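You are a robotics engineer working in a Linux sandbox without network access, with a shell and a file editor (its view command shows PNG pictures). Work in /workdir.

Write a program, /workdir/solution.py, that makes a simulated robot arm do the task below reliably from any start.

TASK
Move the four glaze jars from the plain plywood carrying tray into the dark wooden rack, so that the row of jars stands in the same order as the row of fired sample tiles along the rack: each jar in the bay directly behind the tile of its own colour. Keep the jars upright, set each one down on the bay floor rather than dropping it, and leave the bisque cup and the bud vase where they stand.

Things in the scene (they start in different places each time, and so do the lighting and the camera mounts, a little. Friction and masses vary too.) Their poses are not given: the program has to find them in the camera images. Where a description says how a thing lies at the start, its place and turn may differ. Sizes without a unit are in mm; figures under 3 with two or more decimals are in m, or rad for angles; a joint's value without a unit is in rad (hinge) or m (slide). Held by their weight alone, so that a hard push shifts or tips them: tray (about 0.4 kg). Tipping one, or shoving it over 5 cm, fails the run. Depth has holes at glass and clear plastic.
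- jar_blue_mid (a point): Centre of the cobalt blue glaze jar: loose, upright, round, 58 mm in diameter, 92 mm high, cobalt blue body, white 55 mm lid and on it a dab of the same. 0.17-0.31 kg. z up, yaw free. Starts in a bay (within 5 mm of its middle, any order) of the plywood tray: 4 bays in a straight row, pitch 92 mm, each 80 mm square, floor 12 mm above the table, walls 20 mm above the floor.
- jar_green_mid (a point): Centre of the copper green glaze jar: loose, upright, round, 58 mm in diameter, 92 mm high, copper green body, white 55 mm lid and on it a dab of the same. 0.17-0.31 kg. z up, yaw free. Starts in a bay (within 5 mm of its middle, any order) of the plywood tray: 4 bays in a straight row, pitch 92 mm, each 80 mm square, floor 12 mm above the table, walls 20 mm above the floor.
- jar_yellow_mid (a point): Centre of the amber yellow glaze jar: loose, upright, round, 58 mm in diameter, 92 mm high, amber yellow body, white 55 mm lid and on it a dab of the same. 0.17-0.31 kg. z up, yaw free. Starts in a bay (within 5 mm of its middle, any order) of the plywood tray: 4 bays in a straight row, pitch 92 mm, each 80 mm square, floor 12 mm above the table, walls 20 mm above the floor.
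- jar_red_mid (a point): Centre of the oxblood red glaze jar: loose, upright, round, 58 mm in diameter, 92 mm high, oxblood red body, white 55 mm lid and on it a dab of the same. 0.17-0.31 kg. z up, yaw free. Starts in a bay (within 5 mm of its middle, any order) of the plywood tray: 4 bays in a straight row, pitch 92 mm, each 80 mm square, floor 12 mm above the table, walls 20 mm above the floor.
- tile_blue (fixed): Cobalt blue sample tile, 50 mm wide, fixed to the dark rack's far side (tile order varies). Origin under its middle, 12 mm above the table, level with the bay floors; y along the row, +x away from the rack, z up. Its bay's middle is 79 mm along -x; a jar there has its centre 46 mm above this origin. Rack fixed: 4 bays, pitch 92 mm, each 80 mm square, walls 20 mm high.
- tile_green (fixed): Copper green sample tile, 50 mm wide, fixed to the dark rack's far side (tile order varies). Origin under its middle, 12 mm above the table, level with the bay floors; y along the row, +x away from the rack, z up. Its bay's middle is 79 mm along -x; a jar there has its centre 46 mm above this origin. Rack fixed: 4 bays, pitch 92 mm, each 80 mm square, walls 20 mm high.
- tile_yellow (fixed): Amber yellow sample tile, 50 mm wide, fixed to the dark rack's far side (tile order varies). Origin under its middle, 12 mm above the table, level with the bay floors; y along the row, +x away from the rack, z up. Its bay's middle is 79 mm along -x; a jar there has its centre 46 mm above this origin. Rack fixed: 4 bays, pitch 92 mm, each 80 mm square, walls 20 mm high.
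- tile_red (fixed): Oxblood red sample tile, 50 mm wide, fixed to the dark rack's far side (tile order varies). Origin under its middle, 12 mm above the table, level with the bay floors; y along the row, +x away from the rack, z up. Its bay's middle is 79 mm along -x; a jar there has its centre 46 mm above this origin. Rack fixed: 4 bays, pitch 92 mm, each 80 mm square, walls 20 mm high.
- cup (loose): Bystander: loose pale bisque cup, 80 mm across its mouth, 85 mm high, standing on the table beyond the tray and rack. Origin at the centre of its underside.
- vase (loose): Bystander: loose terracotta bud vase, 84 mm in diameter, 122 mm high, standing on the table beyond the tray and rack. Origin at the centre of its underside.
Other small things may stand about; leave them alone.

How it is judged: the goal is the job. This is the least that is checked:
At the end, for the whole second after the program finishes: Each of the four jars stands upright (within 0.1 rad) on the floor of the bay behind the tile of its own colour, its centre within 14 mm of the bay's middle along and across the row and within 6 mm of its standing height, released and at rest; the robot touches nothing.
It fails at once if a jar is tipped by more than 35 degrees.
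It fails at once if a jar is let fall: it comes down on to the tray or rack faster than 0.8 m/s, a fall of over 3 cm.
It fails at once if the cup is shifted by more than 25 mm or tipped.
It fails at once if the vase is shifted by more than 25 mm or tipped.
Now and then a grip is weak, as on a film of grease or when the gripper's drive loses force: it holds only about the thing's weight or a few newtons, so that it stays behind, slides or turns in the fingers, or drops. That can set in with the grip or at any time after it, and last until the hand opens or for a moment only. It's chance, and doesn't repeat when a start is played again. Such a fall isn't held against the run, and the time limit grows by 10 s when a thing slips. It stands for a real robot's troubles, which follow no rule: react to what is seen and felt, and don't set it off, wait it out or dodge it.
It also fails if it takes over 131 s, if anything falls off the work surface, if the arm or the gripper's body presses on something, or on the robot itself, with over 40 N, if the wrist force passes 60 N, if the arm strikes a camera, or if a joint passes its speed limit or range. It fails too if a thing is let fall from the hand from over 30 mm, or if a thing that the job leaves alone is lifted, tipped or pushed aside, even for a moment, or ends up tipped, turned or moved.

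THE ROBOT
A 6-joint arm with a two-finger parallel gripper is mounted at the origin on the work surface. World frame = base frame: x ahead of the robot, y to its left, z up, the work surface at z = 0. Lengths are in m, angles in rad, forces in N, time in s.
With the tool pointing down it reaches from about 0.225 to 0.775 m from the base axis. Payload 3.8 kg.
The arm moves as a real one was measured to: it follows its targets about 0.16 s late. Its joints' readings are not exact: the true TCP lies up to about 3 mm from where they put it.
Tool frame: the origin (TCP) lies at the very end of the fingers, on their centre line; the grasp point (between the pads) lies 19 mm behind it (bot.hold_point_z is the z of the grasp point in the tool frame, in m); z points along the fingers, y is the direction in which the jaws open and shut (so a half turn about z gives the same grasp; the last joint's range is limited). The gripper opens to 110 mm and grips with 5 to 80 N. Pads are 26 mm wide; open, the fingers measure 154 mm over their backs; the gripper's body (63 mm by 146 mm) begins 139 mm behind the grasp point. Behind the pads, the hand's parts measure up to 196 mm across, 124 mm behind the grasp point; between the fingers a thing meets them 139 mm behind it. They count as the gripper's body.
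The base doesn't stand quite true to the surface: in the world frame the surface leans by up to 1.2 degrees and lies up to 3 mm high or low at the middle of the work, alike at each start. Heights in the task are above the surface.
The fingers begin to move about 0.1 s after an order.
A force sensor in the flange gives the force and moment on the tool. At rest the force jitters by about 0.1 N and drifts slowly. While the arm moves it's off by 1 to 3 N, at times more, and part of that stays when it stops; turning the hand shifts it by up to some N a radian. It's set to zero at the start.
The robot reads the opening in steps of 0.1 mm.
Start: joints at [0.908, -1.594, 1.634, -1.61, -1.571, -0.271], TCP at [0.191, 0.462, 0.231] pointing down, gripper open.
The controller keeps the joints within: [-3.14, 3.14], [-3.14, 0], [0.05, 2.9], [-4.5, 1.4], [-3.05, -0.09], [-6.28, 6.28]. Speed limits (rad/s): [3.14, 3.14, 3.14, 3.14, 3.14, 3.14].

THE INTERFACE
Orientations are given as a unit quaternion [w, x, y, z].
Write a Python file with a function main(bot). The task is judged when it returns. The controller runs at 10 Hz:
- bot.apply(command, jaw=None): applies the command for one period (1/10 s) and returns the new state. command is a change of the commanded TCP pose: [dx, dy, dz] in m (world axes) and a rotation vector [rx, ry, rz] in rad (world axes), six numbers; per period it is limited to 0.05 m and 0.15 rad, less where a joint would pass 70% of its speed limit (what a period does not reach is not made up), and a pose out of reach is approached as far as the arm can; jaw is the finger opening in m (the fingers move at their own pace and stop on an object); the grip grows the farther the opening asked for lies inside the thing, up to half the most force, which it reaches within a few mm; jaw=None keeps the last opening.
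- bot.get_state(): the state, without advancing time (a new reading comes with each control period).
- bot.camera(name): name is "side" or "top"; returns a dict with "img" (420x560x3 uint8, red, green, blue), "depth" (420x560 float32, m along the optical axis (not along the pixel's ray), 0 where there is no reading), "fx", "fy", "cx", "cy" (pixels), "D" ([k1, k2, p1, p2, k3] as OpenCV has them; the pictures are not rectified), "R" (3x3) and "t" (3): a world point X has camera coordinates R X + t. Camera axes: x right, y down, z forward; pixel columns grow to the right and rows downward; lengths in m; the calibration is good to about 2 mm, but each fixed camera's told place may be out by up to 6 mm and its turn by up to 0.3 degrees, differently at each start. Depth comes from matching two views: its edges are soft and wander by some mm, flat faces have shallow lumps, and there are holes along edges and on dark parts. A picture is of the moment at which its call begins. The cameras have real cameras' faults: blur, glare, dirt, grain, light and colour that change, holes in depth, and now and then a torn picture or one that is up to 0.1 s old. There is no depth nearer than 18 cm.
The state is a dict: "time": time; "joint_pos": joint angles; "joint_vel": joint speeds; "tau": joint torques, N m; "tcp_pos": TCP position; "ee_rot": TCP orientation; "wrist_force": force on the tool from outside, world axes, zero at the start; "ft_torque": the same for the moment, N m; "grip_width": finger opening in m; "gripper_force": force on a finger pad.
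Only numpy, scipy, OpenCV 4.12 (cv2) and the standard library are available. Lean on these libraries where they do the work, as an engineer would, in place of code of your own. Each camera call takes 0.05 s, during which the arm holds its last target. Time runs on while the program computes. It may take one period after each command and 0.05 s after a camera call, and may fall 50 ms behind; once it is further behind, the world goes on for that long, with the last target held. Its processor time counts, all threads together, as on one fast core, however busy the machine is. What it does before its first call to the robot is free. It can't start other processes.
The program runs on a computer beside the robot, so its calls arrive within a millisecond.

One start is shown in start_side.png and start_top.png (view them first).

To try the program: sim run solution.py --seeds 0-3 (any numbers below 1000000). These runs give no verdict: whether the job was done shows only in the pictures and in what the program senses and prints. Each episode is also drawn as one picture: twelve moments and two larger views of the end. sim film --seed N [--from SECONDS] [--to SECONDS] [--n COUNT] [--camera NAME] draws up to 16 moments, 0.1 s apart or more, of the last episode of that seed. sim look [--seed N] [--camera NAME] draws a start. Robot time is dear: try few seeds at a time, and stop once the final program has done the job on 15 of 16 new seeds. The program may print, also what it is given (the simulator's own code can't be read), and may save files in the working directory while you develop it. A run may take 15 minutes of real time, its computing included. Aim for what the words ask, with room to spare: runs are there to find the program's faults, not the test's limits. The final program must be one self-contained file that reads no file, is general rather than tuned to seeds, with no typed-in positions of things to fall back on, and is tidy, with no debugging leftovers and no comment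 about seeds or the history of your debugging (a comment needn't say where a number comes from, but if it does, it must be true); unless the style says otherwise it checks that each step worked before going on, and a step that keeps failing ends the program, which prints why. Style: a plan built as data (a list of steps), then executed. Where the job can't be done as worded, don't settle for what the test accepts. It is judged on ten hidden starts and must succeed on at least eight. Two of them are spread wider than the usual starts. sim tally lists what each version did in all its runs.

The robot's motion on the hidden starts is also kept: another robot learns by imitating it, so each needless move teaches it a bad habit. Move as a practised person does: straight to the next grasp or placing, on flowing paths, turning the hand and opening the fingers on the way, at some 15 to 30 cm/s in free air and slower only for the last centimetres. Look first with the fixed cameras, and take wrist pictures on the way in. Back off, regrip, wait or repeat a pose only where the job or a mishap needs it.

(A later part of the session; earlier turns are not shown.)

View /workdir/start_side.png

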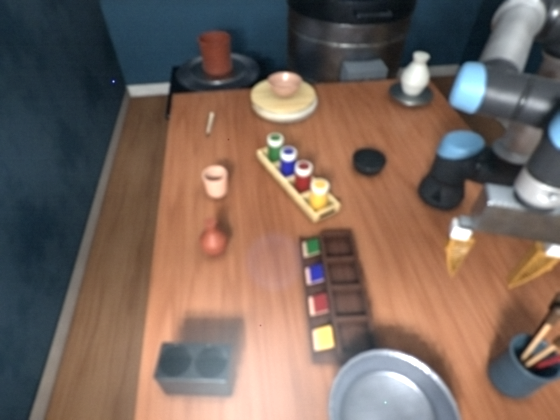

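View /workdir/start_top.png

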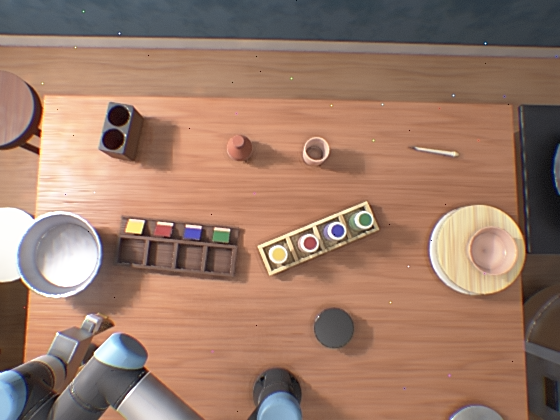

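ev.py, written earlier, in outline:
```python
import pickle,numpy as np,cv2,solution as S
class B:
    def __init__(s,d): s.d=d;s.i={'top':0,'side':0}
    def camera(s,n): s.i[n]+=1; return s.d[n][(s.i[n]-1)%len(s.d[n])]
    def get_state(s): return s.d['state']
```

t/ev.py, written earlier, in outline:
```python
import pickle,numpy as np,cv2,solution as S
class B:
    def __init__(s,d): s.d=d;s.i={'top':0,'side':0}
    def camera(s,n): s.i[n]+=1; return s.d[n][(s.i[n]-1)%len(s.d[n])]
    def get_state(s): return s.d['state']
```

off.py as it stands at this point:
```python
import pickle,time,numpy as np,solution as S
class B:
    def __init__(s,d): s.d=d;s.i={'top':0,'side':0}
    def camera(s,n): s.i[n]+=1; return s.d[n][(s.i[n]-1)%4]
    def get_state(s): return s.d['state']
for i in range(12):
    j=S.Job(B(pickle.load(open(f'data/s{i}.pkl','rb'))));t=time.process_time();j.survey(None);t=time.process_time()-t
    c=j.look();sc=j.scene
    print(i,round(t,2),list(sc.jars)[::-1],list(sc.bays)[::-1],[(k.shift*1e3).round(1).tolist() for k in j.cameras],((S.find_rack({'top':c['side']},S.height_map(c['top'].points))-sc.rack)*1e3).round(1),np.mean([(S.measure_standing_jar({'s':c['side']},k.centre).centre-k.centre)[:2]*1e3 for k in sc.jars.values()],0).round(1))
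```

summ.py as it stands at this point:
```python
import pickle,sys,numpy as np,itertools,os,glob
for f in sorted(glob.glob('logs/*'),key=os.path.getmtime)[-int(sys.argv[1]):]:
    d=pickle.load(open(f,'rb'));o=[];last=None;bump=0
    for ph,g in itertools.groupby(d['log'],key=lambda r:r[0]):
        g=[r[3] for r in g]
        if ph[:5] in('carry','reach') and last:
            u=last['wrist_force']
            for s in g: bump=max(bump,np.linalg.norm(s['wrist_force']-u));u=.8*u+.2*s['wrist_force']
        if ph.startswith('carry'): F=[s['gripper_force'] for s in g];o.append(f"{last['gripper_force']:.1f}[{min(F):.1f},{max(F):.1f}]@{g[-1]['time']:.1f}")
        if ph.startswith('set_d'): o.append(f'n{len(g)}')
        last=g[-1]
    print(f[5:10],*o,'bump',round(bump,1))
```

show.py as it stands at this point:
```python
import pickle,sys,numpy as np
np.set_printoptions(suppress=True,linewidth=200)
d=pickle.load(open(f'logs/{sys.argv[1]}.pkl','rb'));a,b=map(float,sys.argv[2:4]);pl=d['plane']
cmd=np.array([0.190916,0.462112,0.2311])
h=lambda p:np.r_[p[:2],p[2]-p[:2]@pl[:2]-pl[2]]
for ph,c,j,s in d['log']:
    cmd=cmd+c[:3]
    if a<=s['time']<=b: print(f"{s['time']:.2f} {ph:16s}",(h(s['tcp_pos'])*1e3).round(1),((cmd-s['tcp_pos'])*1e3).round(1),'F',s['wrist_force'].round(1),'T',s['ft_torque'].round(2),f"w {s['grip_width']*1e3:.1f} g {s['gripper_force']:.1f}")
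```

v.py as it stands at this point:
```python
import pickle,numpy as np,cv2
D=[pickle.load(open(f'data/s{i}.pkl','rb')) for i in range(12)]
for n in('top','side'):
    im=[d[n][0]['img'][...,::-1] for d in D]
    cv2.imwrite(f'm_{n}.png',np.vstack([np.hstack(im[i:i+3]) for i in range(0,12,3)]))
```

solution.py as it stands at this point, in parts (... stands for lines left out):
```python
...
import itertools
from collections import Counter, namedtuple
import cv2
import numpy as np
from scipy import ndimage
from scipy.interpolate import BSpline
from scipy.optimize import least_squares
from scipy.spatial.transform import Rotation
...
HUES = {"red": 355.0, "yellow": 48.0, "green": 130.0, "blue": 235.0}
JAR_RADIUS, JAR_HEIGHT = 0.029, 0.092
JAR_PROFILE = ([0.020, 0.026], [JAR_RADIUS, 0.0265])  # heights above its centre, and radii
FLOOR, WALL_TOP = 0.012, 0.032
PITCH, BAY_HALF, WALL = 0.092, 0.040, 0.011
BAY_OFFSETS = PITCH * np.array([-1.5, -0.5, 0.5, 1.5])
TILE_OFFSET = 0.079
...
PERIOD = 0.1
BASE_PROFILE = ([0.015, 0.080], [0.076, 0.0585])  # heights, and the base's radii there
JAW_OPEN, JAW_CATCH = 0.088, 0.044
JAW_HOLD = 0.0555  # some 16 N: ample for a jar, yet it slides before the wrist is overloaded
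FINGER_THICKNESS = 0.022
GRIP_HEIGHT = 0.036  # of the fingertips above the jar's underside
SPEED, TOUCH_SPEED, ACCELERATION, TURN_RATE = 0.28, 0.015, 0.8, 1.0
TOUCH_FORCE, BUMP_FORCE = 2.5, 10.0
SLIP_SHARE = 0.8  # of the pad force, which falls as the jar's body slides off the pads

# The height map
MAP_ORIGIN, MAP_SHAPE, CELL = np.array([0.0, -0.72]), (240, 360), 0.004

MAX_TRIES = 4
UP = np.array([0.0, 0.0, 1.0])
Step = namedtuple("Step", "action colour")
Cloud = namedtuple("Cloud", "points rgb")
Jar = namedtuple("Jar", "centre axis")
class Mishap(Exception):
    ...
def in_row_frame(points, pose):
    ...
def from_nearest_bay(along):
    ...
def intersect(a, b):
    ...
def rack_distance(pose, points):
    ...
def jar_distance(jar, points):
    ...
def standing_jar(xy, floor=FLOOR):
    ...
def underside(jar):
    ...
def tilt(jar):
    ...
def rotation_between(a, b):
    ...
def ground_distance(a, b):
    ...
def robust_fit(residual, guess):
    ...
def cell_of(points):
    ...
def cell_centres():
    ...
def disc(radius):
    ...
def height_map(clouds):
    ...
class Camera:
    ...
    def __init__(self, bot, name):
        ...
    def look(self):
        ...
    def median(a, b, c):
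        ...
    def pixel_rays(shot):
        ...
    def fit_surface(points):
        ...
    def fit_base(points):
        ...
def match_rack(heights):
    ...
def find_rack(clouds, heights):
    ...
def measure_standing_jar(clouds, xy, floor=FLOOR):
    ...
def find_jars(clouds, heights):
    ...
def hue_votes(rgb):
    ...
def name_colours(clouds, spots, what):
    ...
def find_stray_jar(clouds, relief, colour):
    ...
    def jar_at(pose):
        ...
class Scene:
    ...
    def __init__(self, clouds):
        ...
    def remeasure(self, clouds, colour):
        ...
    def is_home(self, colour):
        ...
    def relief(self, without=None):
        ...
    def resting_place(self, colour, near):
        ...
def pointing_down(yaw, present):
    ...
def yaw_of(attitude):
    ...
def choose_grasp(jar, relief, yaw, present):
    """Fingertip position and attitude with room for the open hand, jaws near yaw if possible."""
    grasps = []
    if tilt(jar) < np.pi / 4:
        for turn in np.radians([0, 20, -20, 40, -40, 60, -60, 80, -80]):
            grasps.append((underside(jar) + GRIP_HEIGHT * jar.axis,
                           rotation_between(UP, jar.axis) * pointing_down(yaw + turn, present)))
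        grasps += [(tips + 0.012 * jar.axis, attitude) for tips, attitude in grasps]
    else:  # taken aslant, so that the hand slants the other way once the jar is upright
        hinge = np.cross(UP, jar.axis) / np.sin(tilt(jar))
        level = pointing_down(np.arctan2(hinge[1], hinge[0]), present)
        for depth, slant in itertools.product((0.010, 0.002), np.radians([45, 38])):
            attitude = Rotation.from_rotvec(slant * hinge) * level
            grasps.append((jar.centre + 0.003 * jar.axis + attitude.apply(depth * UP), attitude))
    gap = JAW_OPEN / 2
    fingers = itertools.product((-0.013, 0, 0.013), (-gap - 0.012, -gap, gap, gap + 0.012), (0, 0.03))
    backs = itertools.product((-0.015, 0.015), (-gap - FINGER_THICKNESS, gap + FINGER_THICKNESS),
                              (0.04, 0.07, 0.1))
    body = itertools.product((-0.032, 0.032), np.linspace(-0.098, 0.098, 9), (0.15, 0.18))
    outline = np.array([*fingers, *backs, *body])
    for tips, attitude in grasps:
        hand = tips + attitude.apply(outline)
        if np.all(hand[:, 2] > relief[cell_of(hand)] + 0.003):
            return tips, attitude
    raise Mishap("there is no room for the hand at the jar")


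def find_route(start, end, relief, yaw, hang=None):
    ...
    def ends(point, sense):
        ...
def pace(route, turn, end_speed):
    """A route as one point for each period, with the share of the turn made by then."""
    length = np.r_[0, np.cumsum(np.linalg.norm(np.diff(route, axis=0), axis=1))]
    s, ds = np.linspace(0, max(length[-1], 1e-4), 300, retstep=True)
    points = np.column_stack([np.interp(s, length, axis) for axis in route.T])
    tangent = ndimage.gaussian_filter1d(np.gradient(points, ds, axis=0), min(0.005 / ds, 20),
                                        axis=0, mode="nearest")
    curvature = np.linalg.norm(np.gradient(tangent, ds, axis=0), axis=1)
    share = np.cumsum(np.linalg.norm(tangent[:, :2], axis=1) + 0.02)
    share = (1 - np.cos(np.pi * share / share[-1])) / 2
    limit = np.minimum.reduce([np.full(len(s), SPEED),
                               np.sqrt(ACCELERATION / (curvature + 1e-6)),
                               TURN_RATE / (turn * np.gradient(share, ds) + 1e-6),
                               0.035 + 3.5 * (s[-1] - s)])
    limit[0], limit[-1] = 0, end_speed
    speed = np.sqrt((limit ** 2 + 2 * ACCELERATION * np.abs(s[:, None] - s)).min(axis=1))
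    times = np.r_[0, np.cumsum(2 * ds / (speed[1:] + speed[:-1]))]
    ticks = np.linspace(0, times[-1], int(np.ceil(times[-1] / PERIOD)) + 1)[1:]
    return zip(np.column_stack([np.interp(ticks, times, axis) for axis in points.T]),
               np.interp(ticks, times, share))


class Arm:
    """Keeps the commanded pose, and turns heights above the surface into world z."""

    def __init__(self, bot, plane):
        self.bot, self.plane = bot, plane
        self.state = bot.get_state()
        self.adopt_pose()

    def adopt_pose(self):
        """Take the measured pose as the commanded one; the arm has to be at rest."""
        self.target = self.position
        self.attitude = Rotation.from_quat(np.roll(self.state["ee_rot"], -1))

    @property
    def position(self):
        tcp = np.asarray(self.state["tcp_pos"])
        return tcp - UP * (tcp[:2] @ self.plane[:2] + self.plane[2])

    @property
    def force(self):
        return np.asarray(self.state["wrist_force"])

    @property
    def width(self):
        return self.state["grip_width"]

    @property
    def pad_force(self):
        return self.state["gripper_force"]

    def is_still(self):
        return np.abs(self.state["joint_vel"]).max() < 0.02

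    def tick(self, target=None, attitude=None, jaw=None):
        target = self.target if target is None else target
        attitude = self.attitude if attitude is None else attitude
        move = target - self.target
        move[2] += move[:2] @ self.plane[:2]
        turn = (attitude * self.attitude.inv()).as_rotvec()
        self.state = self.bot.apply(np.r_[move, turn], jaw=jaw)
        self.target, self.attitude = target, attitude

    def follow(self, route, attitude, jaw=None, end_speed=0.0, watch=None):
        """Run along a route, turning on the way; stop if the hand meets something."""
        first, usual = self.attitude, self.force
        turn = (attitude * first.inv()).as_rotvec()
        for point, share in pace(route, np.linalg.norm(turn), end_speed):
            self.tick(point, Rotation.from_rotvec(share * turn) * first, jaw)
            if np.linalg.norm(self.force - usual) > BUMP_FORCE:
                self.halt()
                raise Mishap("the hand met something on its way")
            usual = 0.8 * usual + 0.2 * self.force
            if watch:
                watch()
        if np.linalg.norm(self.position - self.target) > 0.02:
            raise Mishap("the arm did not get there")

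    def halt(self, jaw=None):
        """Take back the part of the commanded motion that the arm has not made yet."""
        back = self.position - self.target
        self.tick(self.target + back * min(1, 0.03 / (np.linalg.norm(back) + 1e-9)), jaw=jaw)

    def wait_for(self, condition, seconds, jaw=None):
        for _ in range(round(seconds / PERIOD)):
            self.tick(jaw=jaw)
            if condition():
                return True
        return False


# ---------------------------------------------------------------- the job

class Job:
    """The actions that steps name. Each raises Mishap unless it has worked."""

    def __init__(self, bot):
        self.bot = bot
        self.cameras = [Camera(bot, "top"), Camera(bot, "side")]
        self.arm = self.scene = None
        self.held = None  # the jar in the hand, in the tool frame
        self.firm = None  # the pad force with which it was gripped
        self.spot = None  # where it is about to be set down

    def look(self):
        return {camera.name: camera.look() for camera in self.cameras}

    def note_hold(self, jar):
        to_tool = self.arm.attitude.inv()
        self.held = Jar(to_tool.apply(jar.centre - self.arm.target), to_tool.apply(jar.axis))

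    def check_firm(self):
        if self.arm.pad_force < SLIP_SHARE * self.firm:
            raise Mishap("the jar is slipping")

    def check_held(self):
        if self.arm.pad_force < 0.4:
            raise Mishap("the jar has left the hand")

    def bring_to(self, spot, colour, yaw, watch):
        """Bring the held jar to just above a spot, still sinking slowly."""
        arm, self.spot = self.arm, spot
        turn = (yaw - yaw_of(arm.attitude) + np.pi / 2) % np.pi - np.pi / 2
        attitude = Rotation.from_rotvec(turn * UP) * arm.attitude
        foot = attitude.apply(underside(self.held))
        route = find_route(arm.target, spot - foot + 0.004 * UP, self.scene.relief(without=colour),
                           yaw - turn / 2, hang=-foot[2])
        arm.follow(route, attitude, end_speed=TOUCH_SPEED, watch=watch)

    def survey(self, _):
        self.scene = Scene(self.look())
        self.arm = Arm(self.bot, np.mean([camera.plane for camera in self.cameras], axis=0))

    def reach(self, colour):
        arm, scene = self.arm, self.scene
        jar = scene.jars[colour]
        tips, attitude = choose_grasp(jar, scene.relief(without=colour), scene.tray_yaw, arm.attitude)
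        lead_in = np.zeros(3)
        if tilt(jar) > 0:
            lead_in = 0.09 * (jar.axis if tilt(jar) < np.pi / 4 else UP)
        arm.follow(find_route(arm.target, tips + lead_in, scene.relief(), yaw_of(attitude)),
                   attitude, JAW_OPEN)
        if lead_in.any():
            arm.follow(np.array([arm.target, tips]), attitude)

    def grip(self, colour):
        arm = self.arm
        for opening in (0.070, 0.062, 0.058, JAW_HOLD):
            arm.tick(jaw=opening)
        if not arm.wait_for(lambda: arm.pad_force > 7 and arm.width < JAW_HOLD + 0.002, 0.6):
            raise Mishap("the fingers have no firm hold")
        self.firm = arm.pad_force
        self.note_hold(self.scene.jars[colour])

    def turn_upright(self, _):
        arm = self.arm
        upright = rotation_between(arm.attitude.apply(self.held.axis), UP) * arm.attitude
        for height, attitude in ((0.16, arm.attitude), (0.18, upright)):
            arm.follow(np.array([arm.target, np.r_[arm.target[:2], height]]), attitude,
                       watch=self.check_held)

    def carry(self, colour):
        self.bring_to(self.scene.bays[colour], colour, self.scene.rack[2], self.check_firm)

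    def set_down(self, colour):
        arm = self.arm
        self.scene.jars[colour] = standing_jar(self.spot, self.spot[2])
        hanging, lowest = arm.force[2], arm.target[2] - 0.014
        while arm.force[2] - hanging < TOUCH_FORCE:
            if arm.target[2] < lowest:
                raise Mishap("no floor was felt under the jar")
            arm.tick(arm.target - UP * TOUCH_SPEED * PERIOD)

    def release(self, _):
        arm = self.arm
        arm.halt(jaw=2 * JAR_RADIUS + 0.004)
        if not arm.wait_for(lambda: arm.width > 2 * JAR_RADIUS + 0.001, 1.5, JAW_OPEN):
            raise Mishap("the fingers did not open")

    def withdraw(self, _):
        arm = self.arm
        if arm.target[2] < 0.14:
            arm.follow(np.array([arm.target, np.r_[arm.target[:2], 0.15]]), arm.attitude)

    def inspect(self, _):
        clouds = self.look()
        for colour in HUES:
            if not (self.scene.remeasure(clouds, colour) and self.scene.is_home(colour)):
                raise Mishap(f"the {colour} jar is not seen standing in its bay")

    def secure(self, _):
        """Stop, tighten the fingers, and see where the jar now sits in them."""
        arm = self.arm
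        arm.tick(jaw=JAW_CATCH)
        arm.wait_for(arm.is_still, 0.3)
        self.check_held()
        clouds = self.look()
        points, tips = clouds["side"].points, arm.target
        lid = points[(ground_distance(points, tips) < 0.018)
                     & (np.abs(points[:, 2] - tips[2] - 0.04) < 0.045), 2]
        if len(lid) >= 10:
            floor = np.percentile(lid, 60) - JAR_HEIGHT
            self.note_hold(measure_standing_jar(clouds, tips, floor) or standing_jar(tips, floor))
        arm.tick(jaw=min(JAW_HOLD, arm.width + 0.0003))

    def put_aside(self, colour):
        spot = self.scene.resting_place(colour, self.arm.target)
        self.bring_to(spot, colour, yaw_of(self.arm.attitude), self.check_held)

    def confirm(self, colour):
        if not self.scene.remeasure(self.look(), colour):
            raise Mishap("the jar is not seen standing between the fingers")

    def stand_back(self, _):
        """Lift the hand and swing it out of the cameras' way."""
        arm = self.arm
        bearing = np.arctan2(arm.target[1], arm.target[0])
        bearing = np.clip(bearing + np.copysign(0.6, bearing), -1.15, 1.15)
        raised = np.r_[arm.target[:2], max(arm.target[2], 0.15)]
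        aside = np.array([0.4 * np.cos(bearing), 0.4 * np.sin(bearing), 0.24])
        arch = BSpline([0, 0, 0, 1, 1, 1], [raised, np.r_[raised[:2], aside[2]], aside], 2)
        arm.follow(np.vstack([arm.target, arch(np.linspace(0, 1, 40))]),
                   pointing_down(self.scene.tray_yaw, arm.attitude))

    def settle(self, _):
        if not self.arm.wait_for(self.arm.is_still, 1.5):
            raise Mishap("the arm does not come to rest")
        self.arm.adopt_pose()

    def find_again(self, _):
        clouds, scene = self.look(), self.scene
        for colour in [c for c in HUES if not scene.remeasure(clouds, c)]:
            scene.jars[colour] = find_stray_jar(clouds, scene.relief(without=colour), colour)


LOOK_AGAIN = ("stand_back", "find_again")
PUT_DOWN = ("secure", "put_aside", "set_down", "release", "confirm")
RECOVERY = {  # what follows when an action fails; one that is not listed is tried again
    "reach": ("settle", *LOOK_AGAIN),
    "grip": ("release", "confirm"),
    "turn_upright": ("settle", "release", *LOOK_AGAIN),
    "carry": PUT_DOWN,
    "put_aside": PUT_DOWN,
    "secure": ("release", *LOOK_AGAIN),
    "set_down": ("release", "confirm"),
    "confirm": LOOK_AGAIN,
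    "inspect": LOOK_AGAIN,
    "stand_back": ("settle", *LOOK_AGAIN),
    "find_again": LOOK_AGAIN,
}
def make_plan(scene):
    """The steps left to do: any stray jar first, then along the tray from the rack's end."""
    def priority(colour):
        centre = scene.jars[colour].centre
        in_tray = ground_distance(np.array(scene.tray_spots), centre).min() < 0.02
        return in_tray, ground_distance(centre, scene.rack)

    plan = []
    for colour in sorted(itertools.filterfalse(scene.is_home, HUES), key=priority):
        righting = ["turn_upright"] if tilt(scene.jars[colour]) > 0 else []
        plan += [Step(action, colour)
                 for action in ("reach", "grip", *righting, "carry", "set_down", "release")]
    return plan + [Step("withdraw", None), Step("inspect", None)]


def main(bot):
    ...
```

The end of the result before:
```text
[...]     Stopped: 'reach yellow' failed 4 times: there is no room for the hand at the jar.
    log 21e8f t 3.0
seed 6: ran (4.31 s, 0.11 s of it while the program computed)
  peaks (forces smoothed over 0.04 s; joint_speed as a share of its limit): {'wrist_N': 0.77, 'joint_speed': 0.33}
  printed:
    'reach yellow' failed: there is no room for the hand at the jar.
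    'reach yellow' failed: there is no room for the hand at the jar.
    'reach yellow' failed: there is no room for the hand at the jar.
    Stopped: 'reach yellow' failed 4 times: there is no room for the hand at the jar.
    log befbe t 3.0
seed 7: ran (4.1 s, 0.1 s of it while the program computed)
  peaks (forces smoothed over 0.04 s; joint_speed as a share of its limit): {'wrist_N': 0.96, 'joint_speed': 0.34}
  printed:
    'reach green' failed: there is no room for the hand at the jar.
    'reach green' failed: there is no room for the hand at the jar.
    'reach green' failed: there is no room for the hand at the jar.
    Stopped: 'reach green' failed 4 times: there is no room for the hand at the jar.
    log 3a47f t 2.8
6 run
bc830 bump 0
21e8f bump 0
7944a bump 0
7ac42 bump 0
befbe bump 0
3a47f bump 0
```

```bash
cd /workdir; python3 - <<'E'
s=open('solution.py').read()
s=s.replace("    outline = np.array([*fingers, *backs, *body])\n","    outline = -np.array([*fingers, *backs, *body])\n    relief = cv2.dilate(relief, disc(CELL))\n")
open('solution.py','w').write(s)
E
cat > off.py <<'E'
import pickle,time,numpy as np,solution as S
from ev import B
for i in range(12):
    j=S.Job(B(pickle.load(open(f'data/s{i}.pkl','rb'))));j.survey(None);sc=j.scene;p=j.arm.target;o=[]
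    for st in S.make_plan(sc):
        if st.action!='reach':continue
        c=st.colour;tips,att=S.choose_grasp(sc.jars[c],sc.relief(c),sc.tray_yaw,j.arm.attitude)
        r0=S.find_route(p,tips,sc.relief(),sc.tray_yaw);p=sc.bays[c]+S.UP*.04
        r=S.find_route(tips,p,sc.relief(c),(sc.tray_yaw+sc.rack[2])/2,.036);d=(p-tips)[:2];d/=np.linalg.norm(d);e=(r-tips)[:,:2]@[-d[1],d[0]]*-np.sign(d[1])
        o.append((round(np.degrees((S.yaw_of(att)-sc.tray_yaw+1.57)%np.pi-1.57)),round(tips[2]*1e3),round(r0[:,2].max()*1e3),round(r[:,2].max()*1e3),round(e[abs(e).argmax()]*1e3)))
        sc.jars[c]=S.standing_jar(p)
    print(i,o)
E
python3 off.py && cat solution.py wrap.py > dev.py && sim run dev.py --seeds 2-5 | grep -v drawn; python3 summ.py 4
```

```text
0 [(0, 48, 234, 92, 0), (0, 48, 135, 92, 0), (0, 48, 135, 92, -106), (0, 48, 135, 136, -98)]
1 [(0, 48, 235, 92, 0), (0, 48, 135, 92, -106), (0, 48, 135, 92, -106), (0, 48, 135, 92, -106)]
2 [(0, 48, 236, 92, 0), (0, 48, 135, 92, -50), (0, 48, 135, 92, -73), (0, 48, 135, 92, -73)]
3 [(0, 48, 234, 92, 0), (0, 48, 135, 92, 0), (0, 48, 135, 92, 0), (0, 48, 135, 92, 0)]
4 [(0, 48, 238, 92, 0), (0, 48, 135, 92, 0), (0, 48, 135, 92, -98), (0, 48, 135, 92, -90)]
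5 [(0, 48, 237, 92, 0), (0, 48, 135, 92, 0), (0, 48, 135, 136, -98), (0, 48, 135, 92, 0)]
6 [(0, 48, 238, 92, 0), (0, 48, 135, 92, 0), (0, 48, 135, 92, -90), (0, 48, 135, 92, -90)]
7 [(0, 48, 237, 92, 0), (0, 48, 135, 92, 0), (0, 48, 135, 92, -98), (0, 48, 135, 92, -106)]
8 [(0, 48, 236, 92, 0), (0, 48, 135, 92, 0), (0, 48, 135, 92, -98), (0, 48, 135, 92, 0)]
9 [(0, 48, 240, 92, 0), (0, 48, 135, 92, -98), (0, 48, 135, 92, 0), (0, 48, 135, 92, 0)]
10 [(0, 48, 237, 92, 0), (0, 48, 135, 92, 64), (0, 48, 135, 92, 64), (0, 48, 135, 92, 90)]
11 [(0, 48, 233, 92, 0), (0, 48, 135, 92, 0), (0, 48, 135, 92, 0), (0, 48, 135, 92, -73)]
seed 2: ran (30.53 s, 0.23 s of it while the program computed)
  peaks (forces smoothed over 0.04 s; joint_speed as a share of its limit): {'wrist_N': 16.02, 'joint_speed': 0.33}
  printed:
    Done: each jar is seen standing in the bay behind its tile.
    log 7ac42 t 29.2
seed 3: ran (32.83 s, 0.23 s of it while the program computed)
  peaks (forces smoothed over 0.04 s; joint_speed as a share of its limit): {'wrist_N': 18.47, 'joint_speed': 0.34}
  printed:
    Done: each jar is seen standing in the bay behind its tile.
    log bc830 t 31.5
seed 4: ran (29.28 s, 0.18 s of it while the program computed)
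  peaks (forces smoothed over 0.04 s; joint_speed as a share of its limit): {'wrist_N': 20.96, 'joint_speed': 0.33}
  printed:
    Done: each jar is seen standing in the bay behind its tile.
    log 7944a t 28.0
seed 5: ran (31.44 s, 0.24 s of it while the program computed)
  peaks (forces smoothed over 0.04 s; joint_speed as a share of its limit): {'wrist_N': 22.94, 'joint_speed': 0.3}
  printed:
    Done: each jar is seen standing in the bay behind its tile.
    log 21e8f t 30.1
4 run
7944a 11.9[14.1,14.3]@5.7 n4 11.8[14.2,14.4]@11.1 n4 11.9[14.0,14.2]@17.9 n4 12.2[15.9,16.1]@26.2 n4 bump 5.6
7ac42 10.7[13.0,13.3]@5.4 n4 11.9[15.6,15.8]@11.8 n4 12.1[15.9,16.1]@19.5 n4 11.5[13.5,13.7]@27.3 n4 bump 6.3
21e8f 12.8[16.5,16.7]@6.3 n5 12.8[16.5,16.7]@12.6 n5 12.0[14.5,14.7]@20.5 n5 12.9[16.6,16.8]@28.1 n5 bump 4.8
bc830 10.2[13.7,13.9]@7.2 n3 11.5[15.1,15.3]@14.7 n3 9.3[11.1,11.3]@22.2 n3 9.9[13.3,13.5]@29.8 n3 bump 4.5
```

```bash
cd /workdir; python3 - <<'E'
s=open('solution.py').read()
s=s.replace("SLIP_SHARE = 0.8 ","SLIP_SHARE = 0.88 ")
s=s.replace("    def check_firm(self):\n","    def check_firm(self):\n        self.firm = max(self.firm, self.arm.pad_force)\n")
open('solution.py','w').write(s)
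E
cat solution.py wrap.py > dev.py && sim run dev.py --seeds 6-12 | grep -v drawn; python3 summ.py 7
```

```text
seed 6: ran (31.21 s, 0.21 s of it while the program computed)
  peaks (forces smoothed over 0.04 s; joint_speed as a share of its limit): {'wrist_N': 21.45, 'joint_speed': 0.35}
  printed:
    Done: each jar is seen standing in the bay behind its tile.
    log befbe t 29.9
seed 7: ran (34.39 s, 0.19 s of it while the program computed)
  peaks (forces smoothed over 0.04 s; joint_speed as a share of its limit): {'wrist_N': 29.01, 'joint_speed': 0.33}
  printed:
    'inspect' failed: the blue jar is not seen standing in its bay.
    Done: each jar is seen standing in the bay behind its tile.
    log 3a47f t 33.1
seed 8: ran (30.91 s, 0.21 s of it while the program computed)
  peaks (forces smoothed over 0.04 s; joint_speed as a share of its limit): {'wrist_N': 18.81, 'joint_speed': 0.31}
  printed:
    Done: each jar is seen standing in the bay behind its tile.
    log 5baa7 t 29.6
seed 9: ran (31.48 s, 0.18 s of it while the program computed)
  peaks (forces smoothed over 0.04 s; joint_speed as a share of its limit): {'wrist_N': 16.91, 'joint_speed': 0.23}
  printed:
    Done: each jar is seen standing in the bay behind its tile.
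    log 71bc6 t 30.2
seed 10: ran (29.23 s, 0.23 s of it while the program computed)
  peaks (forces smoothed over 0.04 s; joint_speed as a share of its limit): {'wrist_N': 29.0, 'joint_speed': 0.29}
  printed:
    Done: each jar is seen standing in the bay behind its tile.
    log c2ff9 t 27.9
seed 11: ran (29.88 s, 0.18 s of it while the program computed)
  peaks (forces smoothed over 0.04 s; joint_speed as a share of its limit): {'wrist_N': 13.88, 'joint_speed': 0.36}
  printed:
    Done: each jar is seen standing in the bay behind its tile.
    log b8d32 t 28.6
seed 12: ran (34.6 s, 0.1 s of it while the program computed)
  peaks (forces smoothed over 0.04 s; joint_speed as a share of its limit): {'wrist_N': 27.66, 'joint_speed': 0.33}
  printed:
    Done: each jar is seen standing in the bay behind its tile.
    log 6cb84 t 33.3
7 run
71bc6 12.7[16.3,16.5]@6.7 n5 12.8[15.0,15.2]@14.1 n5 14.5[18.2,18.4]@21.3 n5 14.7[18.3,18.5]@28.2 n5 bump 5.2
5baa7 10.6[12.7,12.9]@5.9 n5 10.4[13.1,13.3]@12.2 n5 10.8[14.3,14.5]@19.9 n5 12.3[16.0,16.2]@27.6 n5 bump 4.7
befbe 13.6[17.4,17.6]@6.4 n5 11.4[15.1,15.3]@12.9 n5 12.1[15.8,16.0]@19.8 n5 10.8[14.0,14.2]@27.9 n5 bump 5.1
3a47f 11.2[14.7,15.0]@6.2 n4 11.0[13.9,14.2]@12.2 n5 11.5[15.1,15.3]@19.7 n4 11.2[13.3,13.5]@28.8 n4 bump 4.3
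c2ff9 11.6[14.3,14.6]@5.8 n5 12.6[16.2,16.4]@11.5 n4 11.9[14.0,14.2]@18.2 n4 11.3[14.4,14.6]@26.2 n3 bump 4.6
b8d32 10.0[12.2,12.4]@6.0 n4 10.0[12.0,12.2]@12.9 n4 10.6[12.6,12.8]@19.5 n4 10.7[14.0,14.2]@26.7 n4 bump 5.6
6cb84 10.8[12.9,13.1]@6.2 n5 10.8[12.9,13.1]@13.6 n5 11.4[13.7,14.0]@22.0 n5 12.6[16.2,16.4]@31.3 n5 bump 5.7
```

```bash
cd /workdir; cat > fin.py <<'E'
import pickle,sys,glob,os,numpy as np,cv2,solution as S
from ev import B,rgbfix
ims=[];E=[]
for f in sorted(glob.glob('logs/*'),key=os.path.getmtime)[-int(sys.argv[1]):]:
    sh=pickle.load(open(f,'rb'))['shots'];d={n:[c for k,c in sh if k==n] for n in('top','side')};d={n:v[:3]+v[-3:] for n,v in d.items()}
    d['state']=pickle.load(open('data/s0.pkl','rb'))['state'];j=S.Job(B(d));j.survey(None);c=j.look();sc=j.scene;o=[]
    for k,b in sc.bays.items():
        m=[S.measure_standing_jar({n:c[n]},b) for n in c];t=''.join('-' if x is None else 'y' for x in m)
        if m[0] is not None: e=rgbfix(j.cameras[0],d['top'][3:],b+S.UP*.092,k,.032)-b[:2];E.append(e)
        elif m[1] is not None: e=(m[1].centre-b)[:2]
        else: e=np.full(2,np.nan)
        P=c['side'].points;l=P[(S.ground_distance(P,b)<.02)&(P[:,2]>.045)&(P[:,2]<.125),2]
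        o.append(f'{t}{(e*1e3).round(0)}'+(f' n{len(l)} {(np.percentile(l,[10,30,50,90])*1e3).round()}' if m[1] is None and len(l) else ''))
    print(f[5:10],*o)
    ims.append(cv2.resize(d['top'][-1]['img'][120:330,100:450,::-1],None,fx=1.2,fy=1.2))
print('max',np.abs(E).max(0)*1e3,'rms',np.sqrt(np.mean(np.square(E),0))*1e3,len(E))
while len(ims)%4: ims.append(ims[0]*0)
cv2.imwrite('z.png',np.vstack([np.hstack(ims[i:i+4]) for i in range(0,len(ims),4)]))
E
python3 fin.py 11
```

View /workdir/z.png

```text
7944a yy[-0.  2.] yy[0. 2.] yy[0. 0.] yy[ 1. -1.]
7ac42 yy[-1.  1.] -y[-0. -2.] yy[2. 2.] yy[ 1. -2.]
21e8f -y[2. 2.] yy[-3. -2.] yy[ 4. -1.] yy[ 4. -2.]
bc830 -y[1. 2.] -y[3. 2.] yy[1. 1.] yy[0. 6.]
71bc6 -y[4. 5.] yy[2. 0.] yy[2. 2.] yy[ 3. -1.]
5baa7 y-[ 0. -6.] n1 [104. 104. 104. 104.] yy[1. 0.] -y[ 0. -2.] yy[1. 3.]
befbe -y[-0. -1.] yy[ 0. -6.] yy[ 2. -5.] yy[ 2. -0.]
3a47f yy[1. 1.] yy[0. 3.] yy[-1.  5.] yy[ 1. -1.]
c2ff9 yy[-1.  1.] yy[-1. -0.] yy[-3. -3.] yy[0. 0.]
b8d32 yy[ 0. -1.] -y[ 1. -2.] yy[0. 9.] yy[ 0. -1.]
6cb84 yy[0. 2.] y-[3. 1.] -y[4. 4.] -y[1. 3.]
max [4.39745628 8.84880637] rms [1.72937311 3.00707219] 34
```

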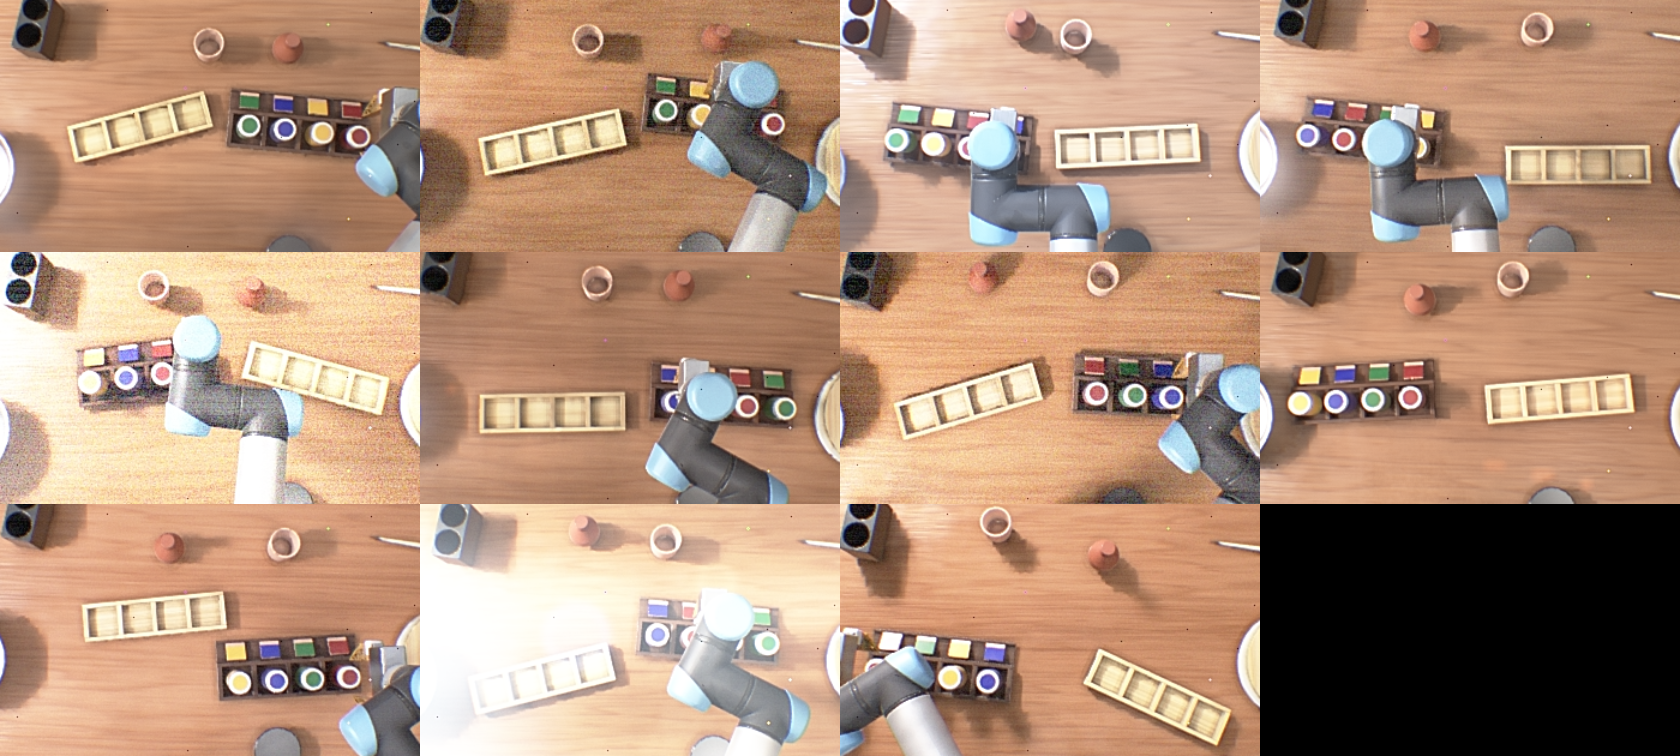

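```bash
cd /workdir; python3 - <<'E'
s=open('solution.py').read()
def rep(a,b):
    global s
    assert s.count(a)==1,a
    s=s.replace(a,b)
rep('''            arm.follow(np.array([arm.target, tips]), attitude)
''','''            arm.follow(np.array([arm.target, tips]), attitude)
        arm.tick(jaw=0.070)
''')
rep("(0.070, 0.062, 0.058, JAW_HOLD)","(0.061, 0.057, JAW_HOLD)")
rep('''        clouds = self.look()
        for colour in HUES:
            if not (self.scene.remeasure(clouds, colour) and self.scene.is_home(colour)):
                raise Mishap(f"the {colour} jar is not seen standing in its bay")
''','''        self.check_rack(self.look())
        if self.seen_home != set(HUES):
            raise Mishap("not every jar has been seen in its bay")
''')
rep('''    def inspect(self, _):''','''    def glance(self, _):
        self.check_rack({"top": self.cameras[0].look()})

    def inspect(self, _):''')
rep('''    def bring_to(''','''    def check_rack(self, clouds):
        """Each jar put in the rack must be seen standing there, unless the arm hides it."""
        scene, points = self.scene, clouds["top"].points
        for colour in list(filter(scene.is_home, HUES)):
            in_bay = points[ground_distance(points, scene.bays[colour]) < 0.012, 2]
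            if scene.remeasure(clouds, colour) and scene.is_home(colour):
                self.seen_home.add(colour)
            elif np.sum(in_bay < 0.13) > 40:
                self.seen_home.discard(colour)
                raise Mishap(f"the {colour} jar is not standing in its bay")

    def bring_to(''')
rep('''about to be set down
''','''about to be set down
        self.seen_home = set()
''')
rep('''    "inspect": LOOK_AGAIN,''','''    "glance": ("release", *LOOK_AGAIN),
    "inspect": LOOK_AGAIN,''')
rep('''        righting = ["turn_upright"] if tilt(scene.jars[colour]) > 0 else []
        plan += [Step(action, colour)
                 for action in ("reach", "grip", *righting, "carry", "set_down", "release")]
''','''        glance = ["glance"] if plan else []
        righting = ["turn_upright"] if tilt(scene.jars[colour]) > 0 else []
        actions = ["reach", *glance, "grip", *righting, "carry", "set_down", "release"]
        plan += [Step(action, colour) for action in actions]
''')
open('solution.py','w').write(s)
E
cat > fault.py <<'E'

_fs={'n':-1,'seen':[], 'tick':0,'on':0,'jaw':None,'done':set()}
def FAULT(b,c,jaw):
    f=_fs;ph=_phase[0]
    if jaw is not None: f['jaw']=jaw
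    if ph.startswith('carry'):
        if ph not in f['seen']: f['seen'].append(ph);f['n']+=1;f['tick']=0
        f['tick']+=1
        sp=SPEC.get(f['n'])
        if sp and f['tick']==sp[0] and f['n'] not in f['done']:
            f['done'].add(f['n']);f['on']=sp[2];f['w']=sp[1];print('INJECT',ph,sp,round(b.get_state()['time'],1))
    if f['on'] and f['jaw']>.06: f['on']=0
    if f['on']: f['on']-=1;return c,f['w']
    return c,f['jaw']
_fsj=find_stray_jar
def find_stray_jar(*a):
    j=_fsj(*a);print('stray',a[2],j.centre.round(3),j.axis.round(2));return j
E
ft(){ cat solution.py wrap.py fault.py > dev.py; echo "SPEC=$2" >> dev.py; sim run dev.py --seeds $1; }; declare -f ft > ft.sh
ft 20 "{0:(1,.0578,999),1:(9,.0571,999),2:(10,.0577,1)}"
```

```text
seed 20: stopped at 46.20 s: the program stopped with an error, or used up its computing time (46.2 s, 0.25 s of it while the program computed)
  peaks (forces smoothed over 0.04 s; joint_speed as a share of its limit): {'wrist_N': 26.85, 'joint_speed': 0.3}
  printed:
    Traceback (most recent call last):
      File "/workdir/dev.py", line 812, in main
        _pk.dump({'log': b.log, 'shots': b.shots, 'plane': _J[0].arm and _J[0].arm.plane}, open(f'logs/{h}.pkl', 'wb'))
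        ~~~~~~~~^^^^^^^^^^^^^^^^^^^^^^^^^^^^^^^^^^^^^^^^^^^^^^^^^^^^^^^^^^^^^^^^^^^^^^^^^^^^^^^^^^^^^^^^^^^^^^^^^^^^^^^
    OSError: [Errno 27] File too large
    INJECT carry:yellow (1, 0.0578, 999) 4.2
    'carry yellow' failed: the jar is slipping.
    'secure yellow' failed: the jar has left the hand.
    INJECT carry:blue (9, 0.0571, 999) 17.9
    'carry blue' failed: the jar is slipping.
    INJECT carry:green (10, 0.0577, 1) 28.1
    'carry green' failed: the jar is slipping.
    Done: each jar is seen standing in the bay behind its tile.
    log e557b t 46.2
seed 20 drawn, picture: /workdir/pics/film_38_20.png
1 run
```

```bash
cd /workdir; ls -la logs/e557b.pkl; rm logs/e557b.pkl; sed -i "s/'shots': b.shots,/'shots': b.shots[:6]+b.shots[-6:],/; s/'settle'/'settle','glance'/" wrap.py; . ft.sh; ft 21 "{0:(1,.0578,999),1:(12,.061,2),2:(6,.061,2)}"; h=$(ls -t logs | head -1 | cut -c1-5); python3 show.py $h 3 7
```

```text
-rw-r--r-- 1 agent agent 67108864 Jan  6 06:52 logs/e557b.pkl
seed 21: ran (43.01 s, 0.11 s of it while the program computed)
  peaks (forces smoothed over 0.04 s; joint_speed as a share of its limit): {'wrist_N': 22.02, 'joint_speed': 0.35}
  printed:
    INJECT carry:red (1, 0.0578, 999) 3.7
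    'carry red' failed: the jar is slipping.
    'secure red' failed: the jar has left the hand.
    INJECT carry:green (12, 0.061, 2) 17.0
    'carry green' failed: the jar is slipping.
    INJECT carry:yellow (6, 0.061, 2) 23.3
    'carry yellow' failed: the jar is slipping.
    Done: each jar is seen standing in the bay behind its tile.
    log da099 t 41.7
seed 21 drawn, picture: /workdir/pics/film_39_21.png
1 run
3.01 reach:red        [473.2  54.8  68.3] [  0.1  -0.2 -13.3] F [-0.2  1.7 -0.5] T [-0.01 -0.    0.01] w 88.0 g 0.0
3.11 reach:red        [473.3  54.6  59.7] [ 0.  -0.1 -9.6] F [-0.4  1.2 -0. ] T [ 0.   -0.01  0.02] w 88.0 g 0.0
3.21 reach:red        [473.3  54.6  53.7] [ 0.1 -0.  -5.7] F [0.  1.4 0.6] T [ 0.01 -0.02  0.03] w 88.0 g 0.0
3.31 reach:red        [473.3  54.6  50.1] [ 0.1 -0.  -2.1] F [-0.3  0.5  0.6] T [ 0.02 -0.    0.01] w 88.0 g 0.0
3.41 grip:red         [473.2  54.6  48.6] [ 0.1 -0.  -0.6] F [0.  0.3 0.2] T [-0.   -0.01  0.01] w 73.2 g 0.0
3.51 grip:red         [473.3  54.6  48.2] [ 0.  -0.  -0.2] F [-0.3  1.3  0.2] T [-0.01 -0.02  0.02] w 62.6 g 0.0
3.61 grip:red         [473.2  54.6  48. ] [ 0.1  0.  -0. ] F [-1.1  1.2  0.4] T [-0.04  0.13  0.04] w 57.7 g 0.5
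3.71 grip:red         [473.2  54.6  48. ] [ 0.1  0.  -0. ] F [-1.8  0.9  1.8] T [-0.06  0.39  0.04] w 56.0 g 12.4
3.81 carry:red        [473.1  54.6  48.2] [ 0.2 -0.   3.5] F [-0.6  1.1 -3.4] T [-0.   -0.02  0.04] w 55.9 g 14.7
3.91 carry:red        [473.   54.6  50.8] [ 0.4 -0.1 12.2] F [-0.4  0.7 -2.5] T [-0.03  0.11  0.  ] w 57.6 g 0.7
4.01 secure:red       [473.3  54.6  57.5] [0.1 0.  5.5] F [-1.1  0.8  0.6] T [-0.06  0.16  0.02] w 57.8 g 0.3
4.11 secure:red       [473.4  54.6  61.2] [-0.1  0.   1.7] F [-0.9  0.9  0. ] T [-0.06  0.15  0.02] w 57.8 g 0.3
4.21 secure:red       [473.3  54.6  62.4] [0.  0.  0.5] F [-0.5  0.3 -0.4] T [-0.04  0.11  0.01] w 57.8 g 0.2
4.31 secure:red       [473.3  54.6  62.8] [0.  0.  0.2] F [-0.4  0.8 -0.5] T [-0.04  0.08  0.02] w 57.8 g 0.2
4.41 release:red      [473.3  54.6  62.9] [ 0.  -0.  -0.1] F [-0.6  0.6 -0.4] T [-0.04  0.04  0.01] w 57.8 g 0.1
4.51 release:red      [473.3  54.6  62.9] [-0.  -0.  -0.1] F [-0.2  0.8 -0.1] T [-0.02 -0.01  0.02] w 61.5 g 0.0
4.61 stand_back:red   [473.2  54.6  63.1] [ 0.1 -0.   3.4] F [-0.6  1.  -0.5] T [-0.01 -0.01  0.02] w 81.9 g 0.0
4.71 stand_back:red   [473.1  54.6  65.7] [ 0.2 -0.  11.7] F [-1.2  1.3 -1.7] T [-0.05  0.    0.05] w 87.2 g 0.0
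4.81 stand_back:red   [473.1  54.6  73.6] [ 0.2 -0.  22.2] F [ 0.2  0.3 -0.9] T [-0.02  0.02  0.01] w 87.9 g 0.0
4.91 stand_back:red   [473.3  54.6  88. ] [-0.   0.  32.9] F [-0.7  2.  -1.4] T [-0.04  0.    0.03] w 88.0 g 0.0
5.01 stand_back:red   [473.7  54.5 108.9] [-0.4  0.1 38.3] F [-0.7  0.5 -0.2] T [-0.01 -0.01  0.02] w 88.0 g 0.0
5.11 stand_back:red   [473.9  54.7 132.9] [-2.5  2.2 35. ] F [0.7 1.4 0.7] T [-0.06 -0.03  0.  ] w 88.0 g 0.0
5.21 stand_back:red   [472.4  56.4 155.4] [-7.6  8.3 29.9] F [-0.1 -0.2 -0.5] T [-0.13 -0.1   0.03] w 88.0 g 0.0
5.31 stand_back:red   [467.6  62.2 174.8] [-14.6  16.9  26.2] F [ 0.9 -0.6 -0.9] T [-0.17 -0.12  0.01] w 88.0 g 0.0
5.41 stand_back:red   [458.5  73.3 191.6] [-20.7  24.2  21.3] F [0.4 1.1 1.3] T [-0.16 -0.11  0.02] w 88.0 g 0.0
5.51 stand_back:red   [445.7  89.1 205.5] [-24.   28.   15.8] F [-0.5  1.3  0.4] T [-0.08 -0.06  0.02] w 88.0 g 0.0
5.61 stand_back:red   [430.7 107.5 216. ] [-25.6  29.7  11.3] F [-0.2  0.6 -0.1] T [-0.04 -0.02  0.  ] w 88.0 g 0.0
5.71 stand_back:red   [414.6 127.1 223.7] [-26.3  30.5   8.1] F [ 0.5  0.6 -0. ] T [-0.02 -0.02  0.01] w 88.0 g 0.0
5.81 stand_back:red   [398.  147.3 229.2] [-26.6  30.9   5.7] F [ 0.5 -0.3 -0.1] T [-0.01 -0.01  0.01] w 88.0 g 0.0
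5.91 stand_back:red   [381.2 167.6 233.2] [-26.8  31.1   3.9] F [-0.8  0.3 -0.1] T [-0.03 -0.    0.03] w 88.0 g 0.0
6.01 stand_back:red   [364.4 188.1 236. ] [-26.2  30.3   2.5] F [-0.4  0.4 -0.1] T [ 0.01  0.01 -0.  ] w 88.0 g 0.0
6.11 stand_back:red   [348.2 207.6 237.9] [-22.   25.4   1.3] F [-1.5  1.5  0.6] T [0.08 0.07 0.01] w 88.0 g 0.0
6.21 stand_back:red   [334.4 224.  239. ] [-16.9  19.5   0.6] F [-1.3  1.9  0.3] T [0.11 0.08 0.02] w 88.0 g 0.0
6.31 stand_back:red   [323.7 236.6 239.6] [-12.4  14.4   0.2] F [-1.2  0.8 -0.6] T [0.08 0.08 0.02] w 88.0 g 0.0
6.41 stand_back:red   [315.8 245.9 239.8] [-8.9 10.4  0. ] F [-1.   1.7 -0.4] T [0.07 0.06 0.01] w 88.0 g 0.0
6.51 stand_back:red   [310.1 252.7 239.9] [-6.4  7.5 -0. ] F [-0.   0.8 -0.2] T [ 0.04  0.05 -0.  ] w 88.0 g 0.0
6.61 stand_back:red   [306.  257.5 240. ] [-4.   4.7 -0. ] F [-0.6  0.8 -0.2] T [0.05 0.03 0.02] w 88.0 g 0.0
```

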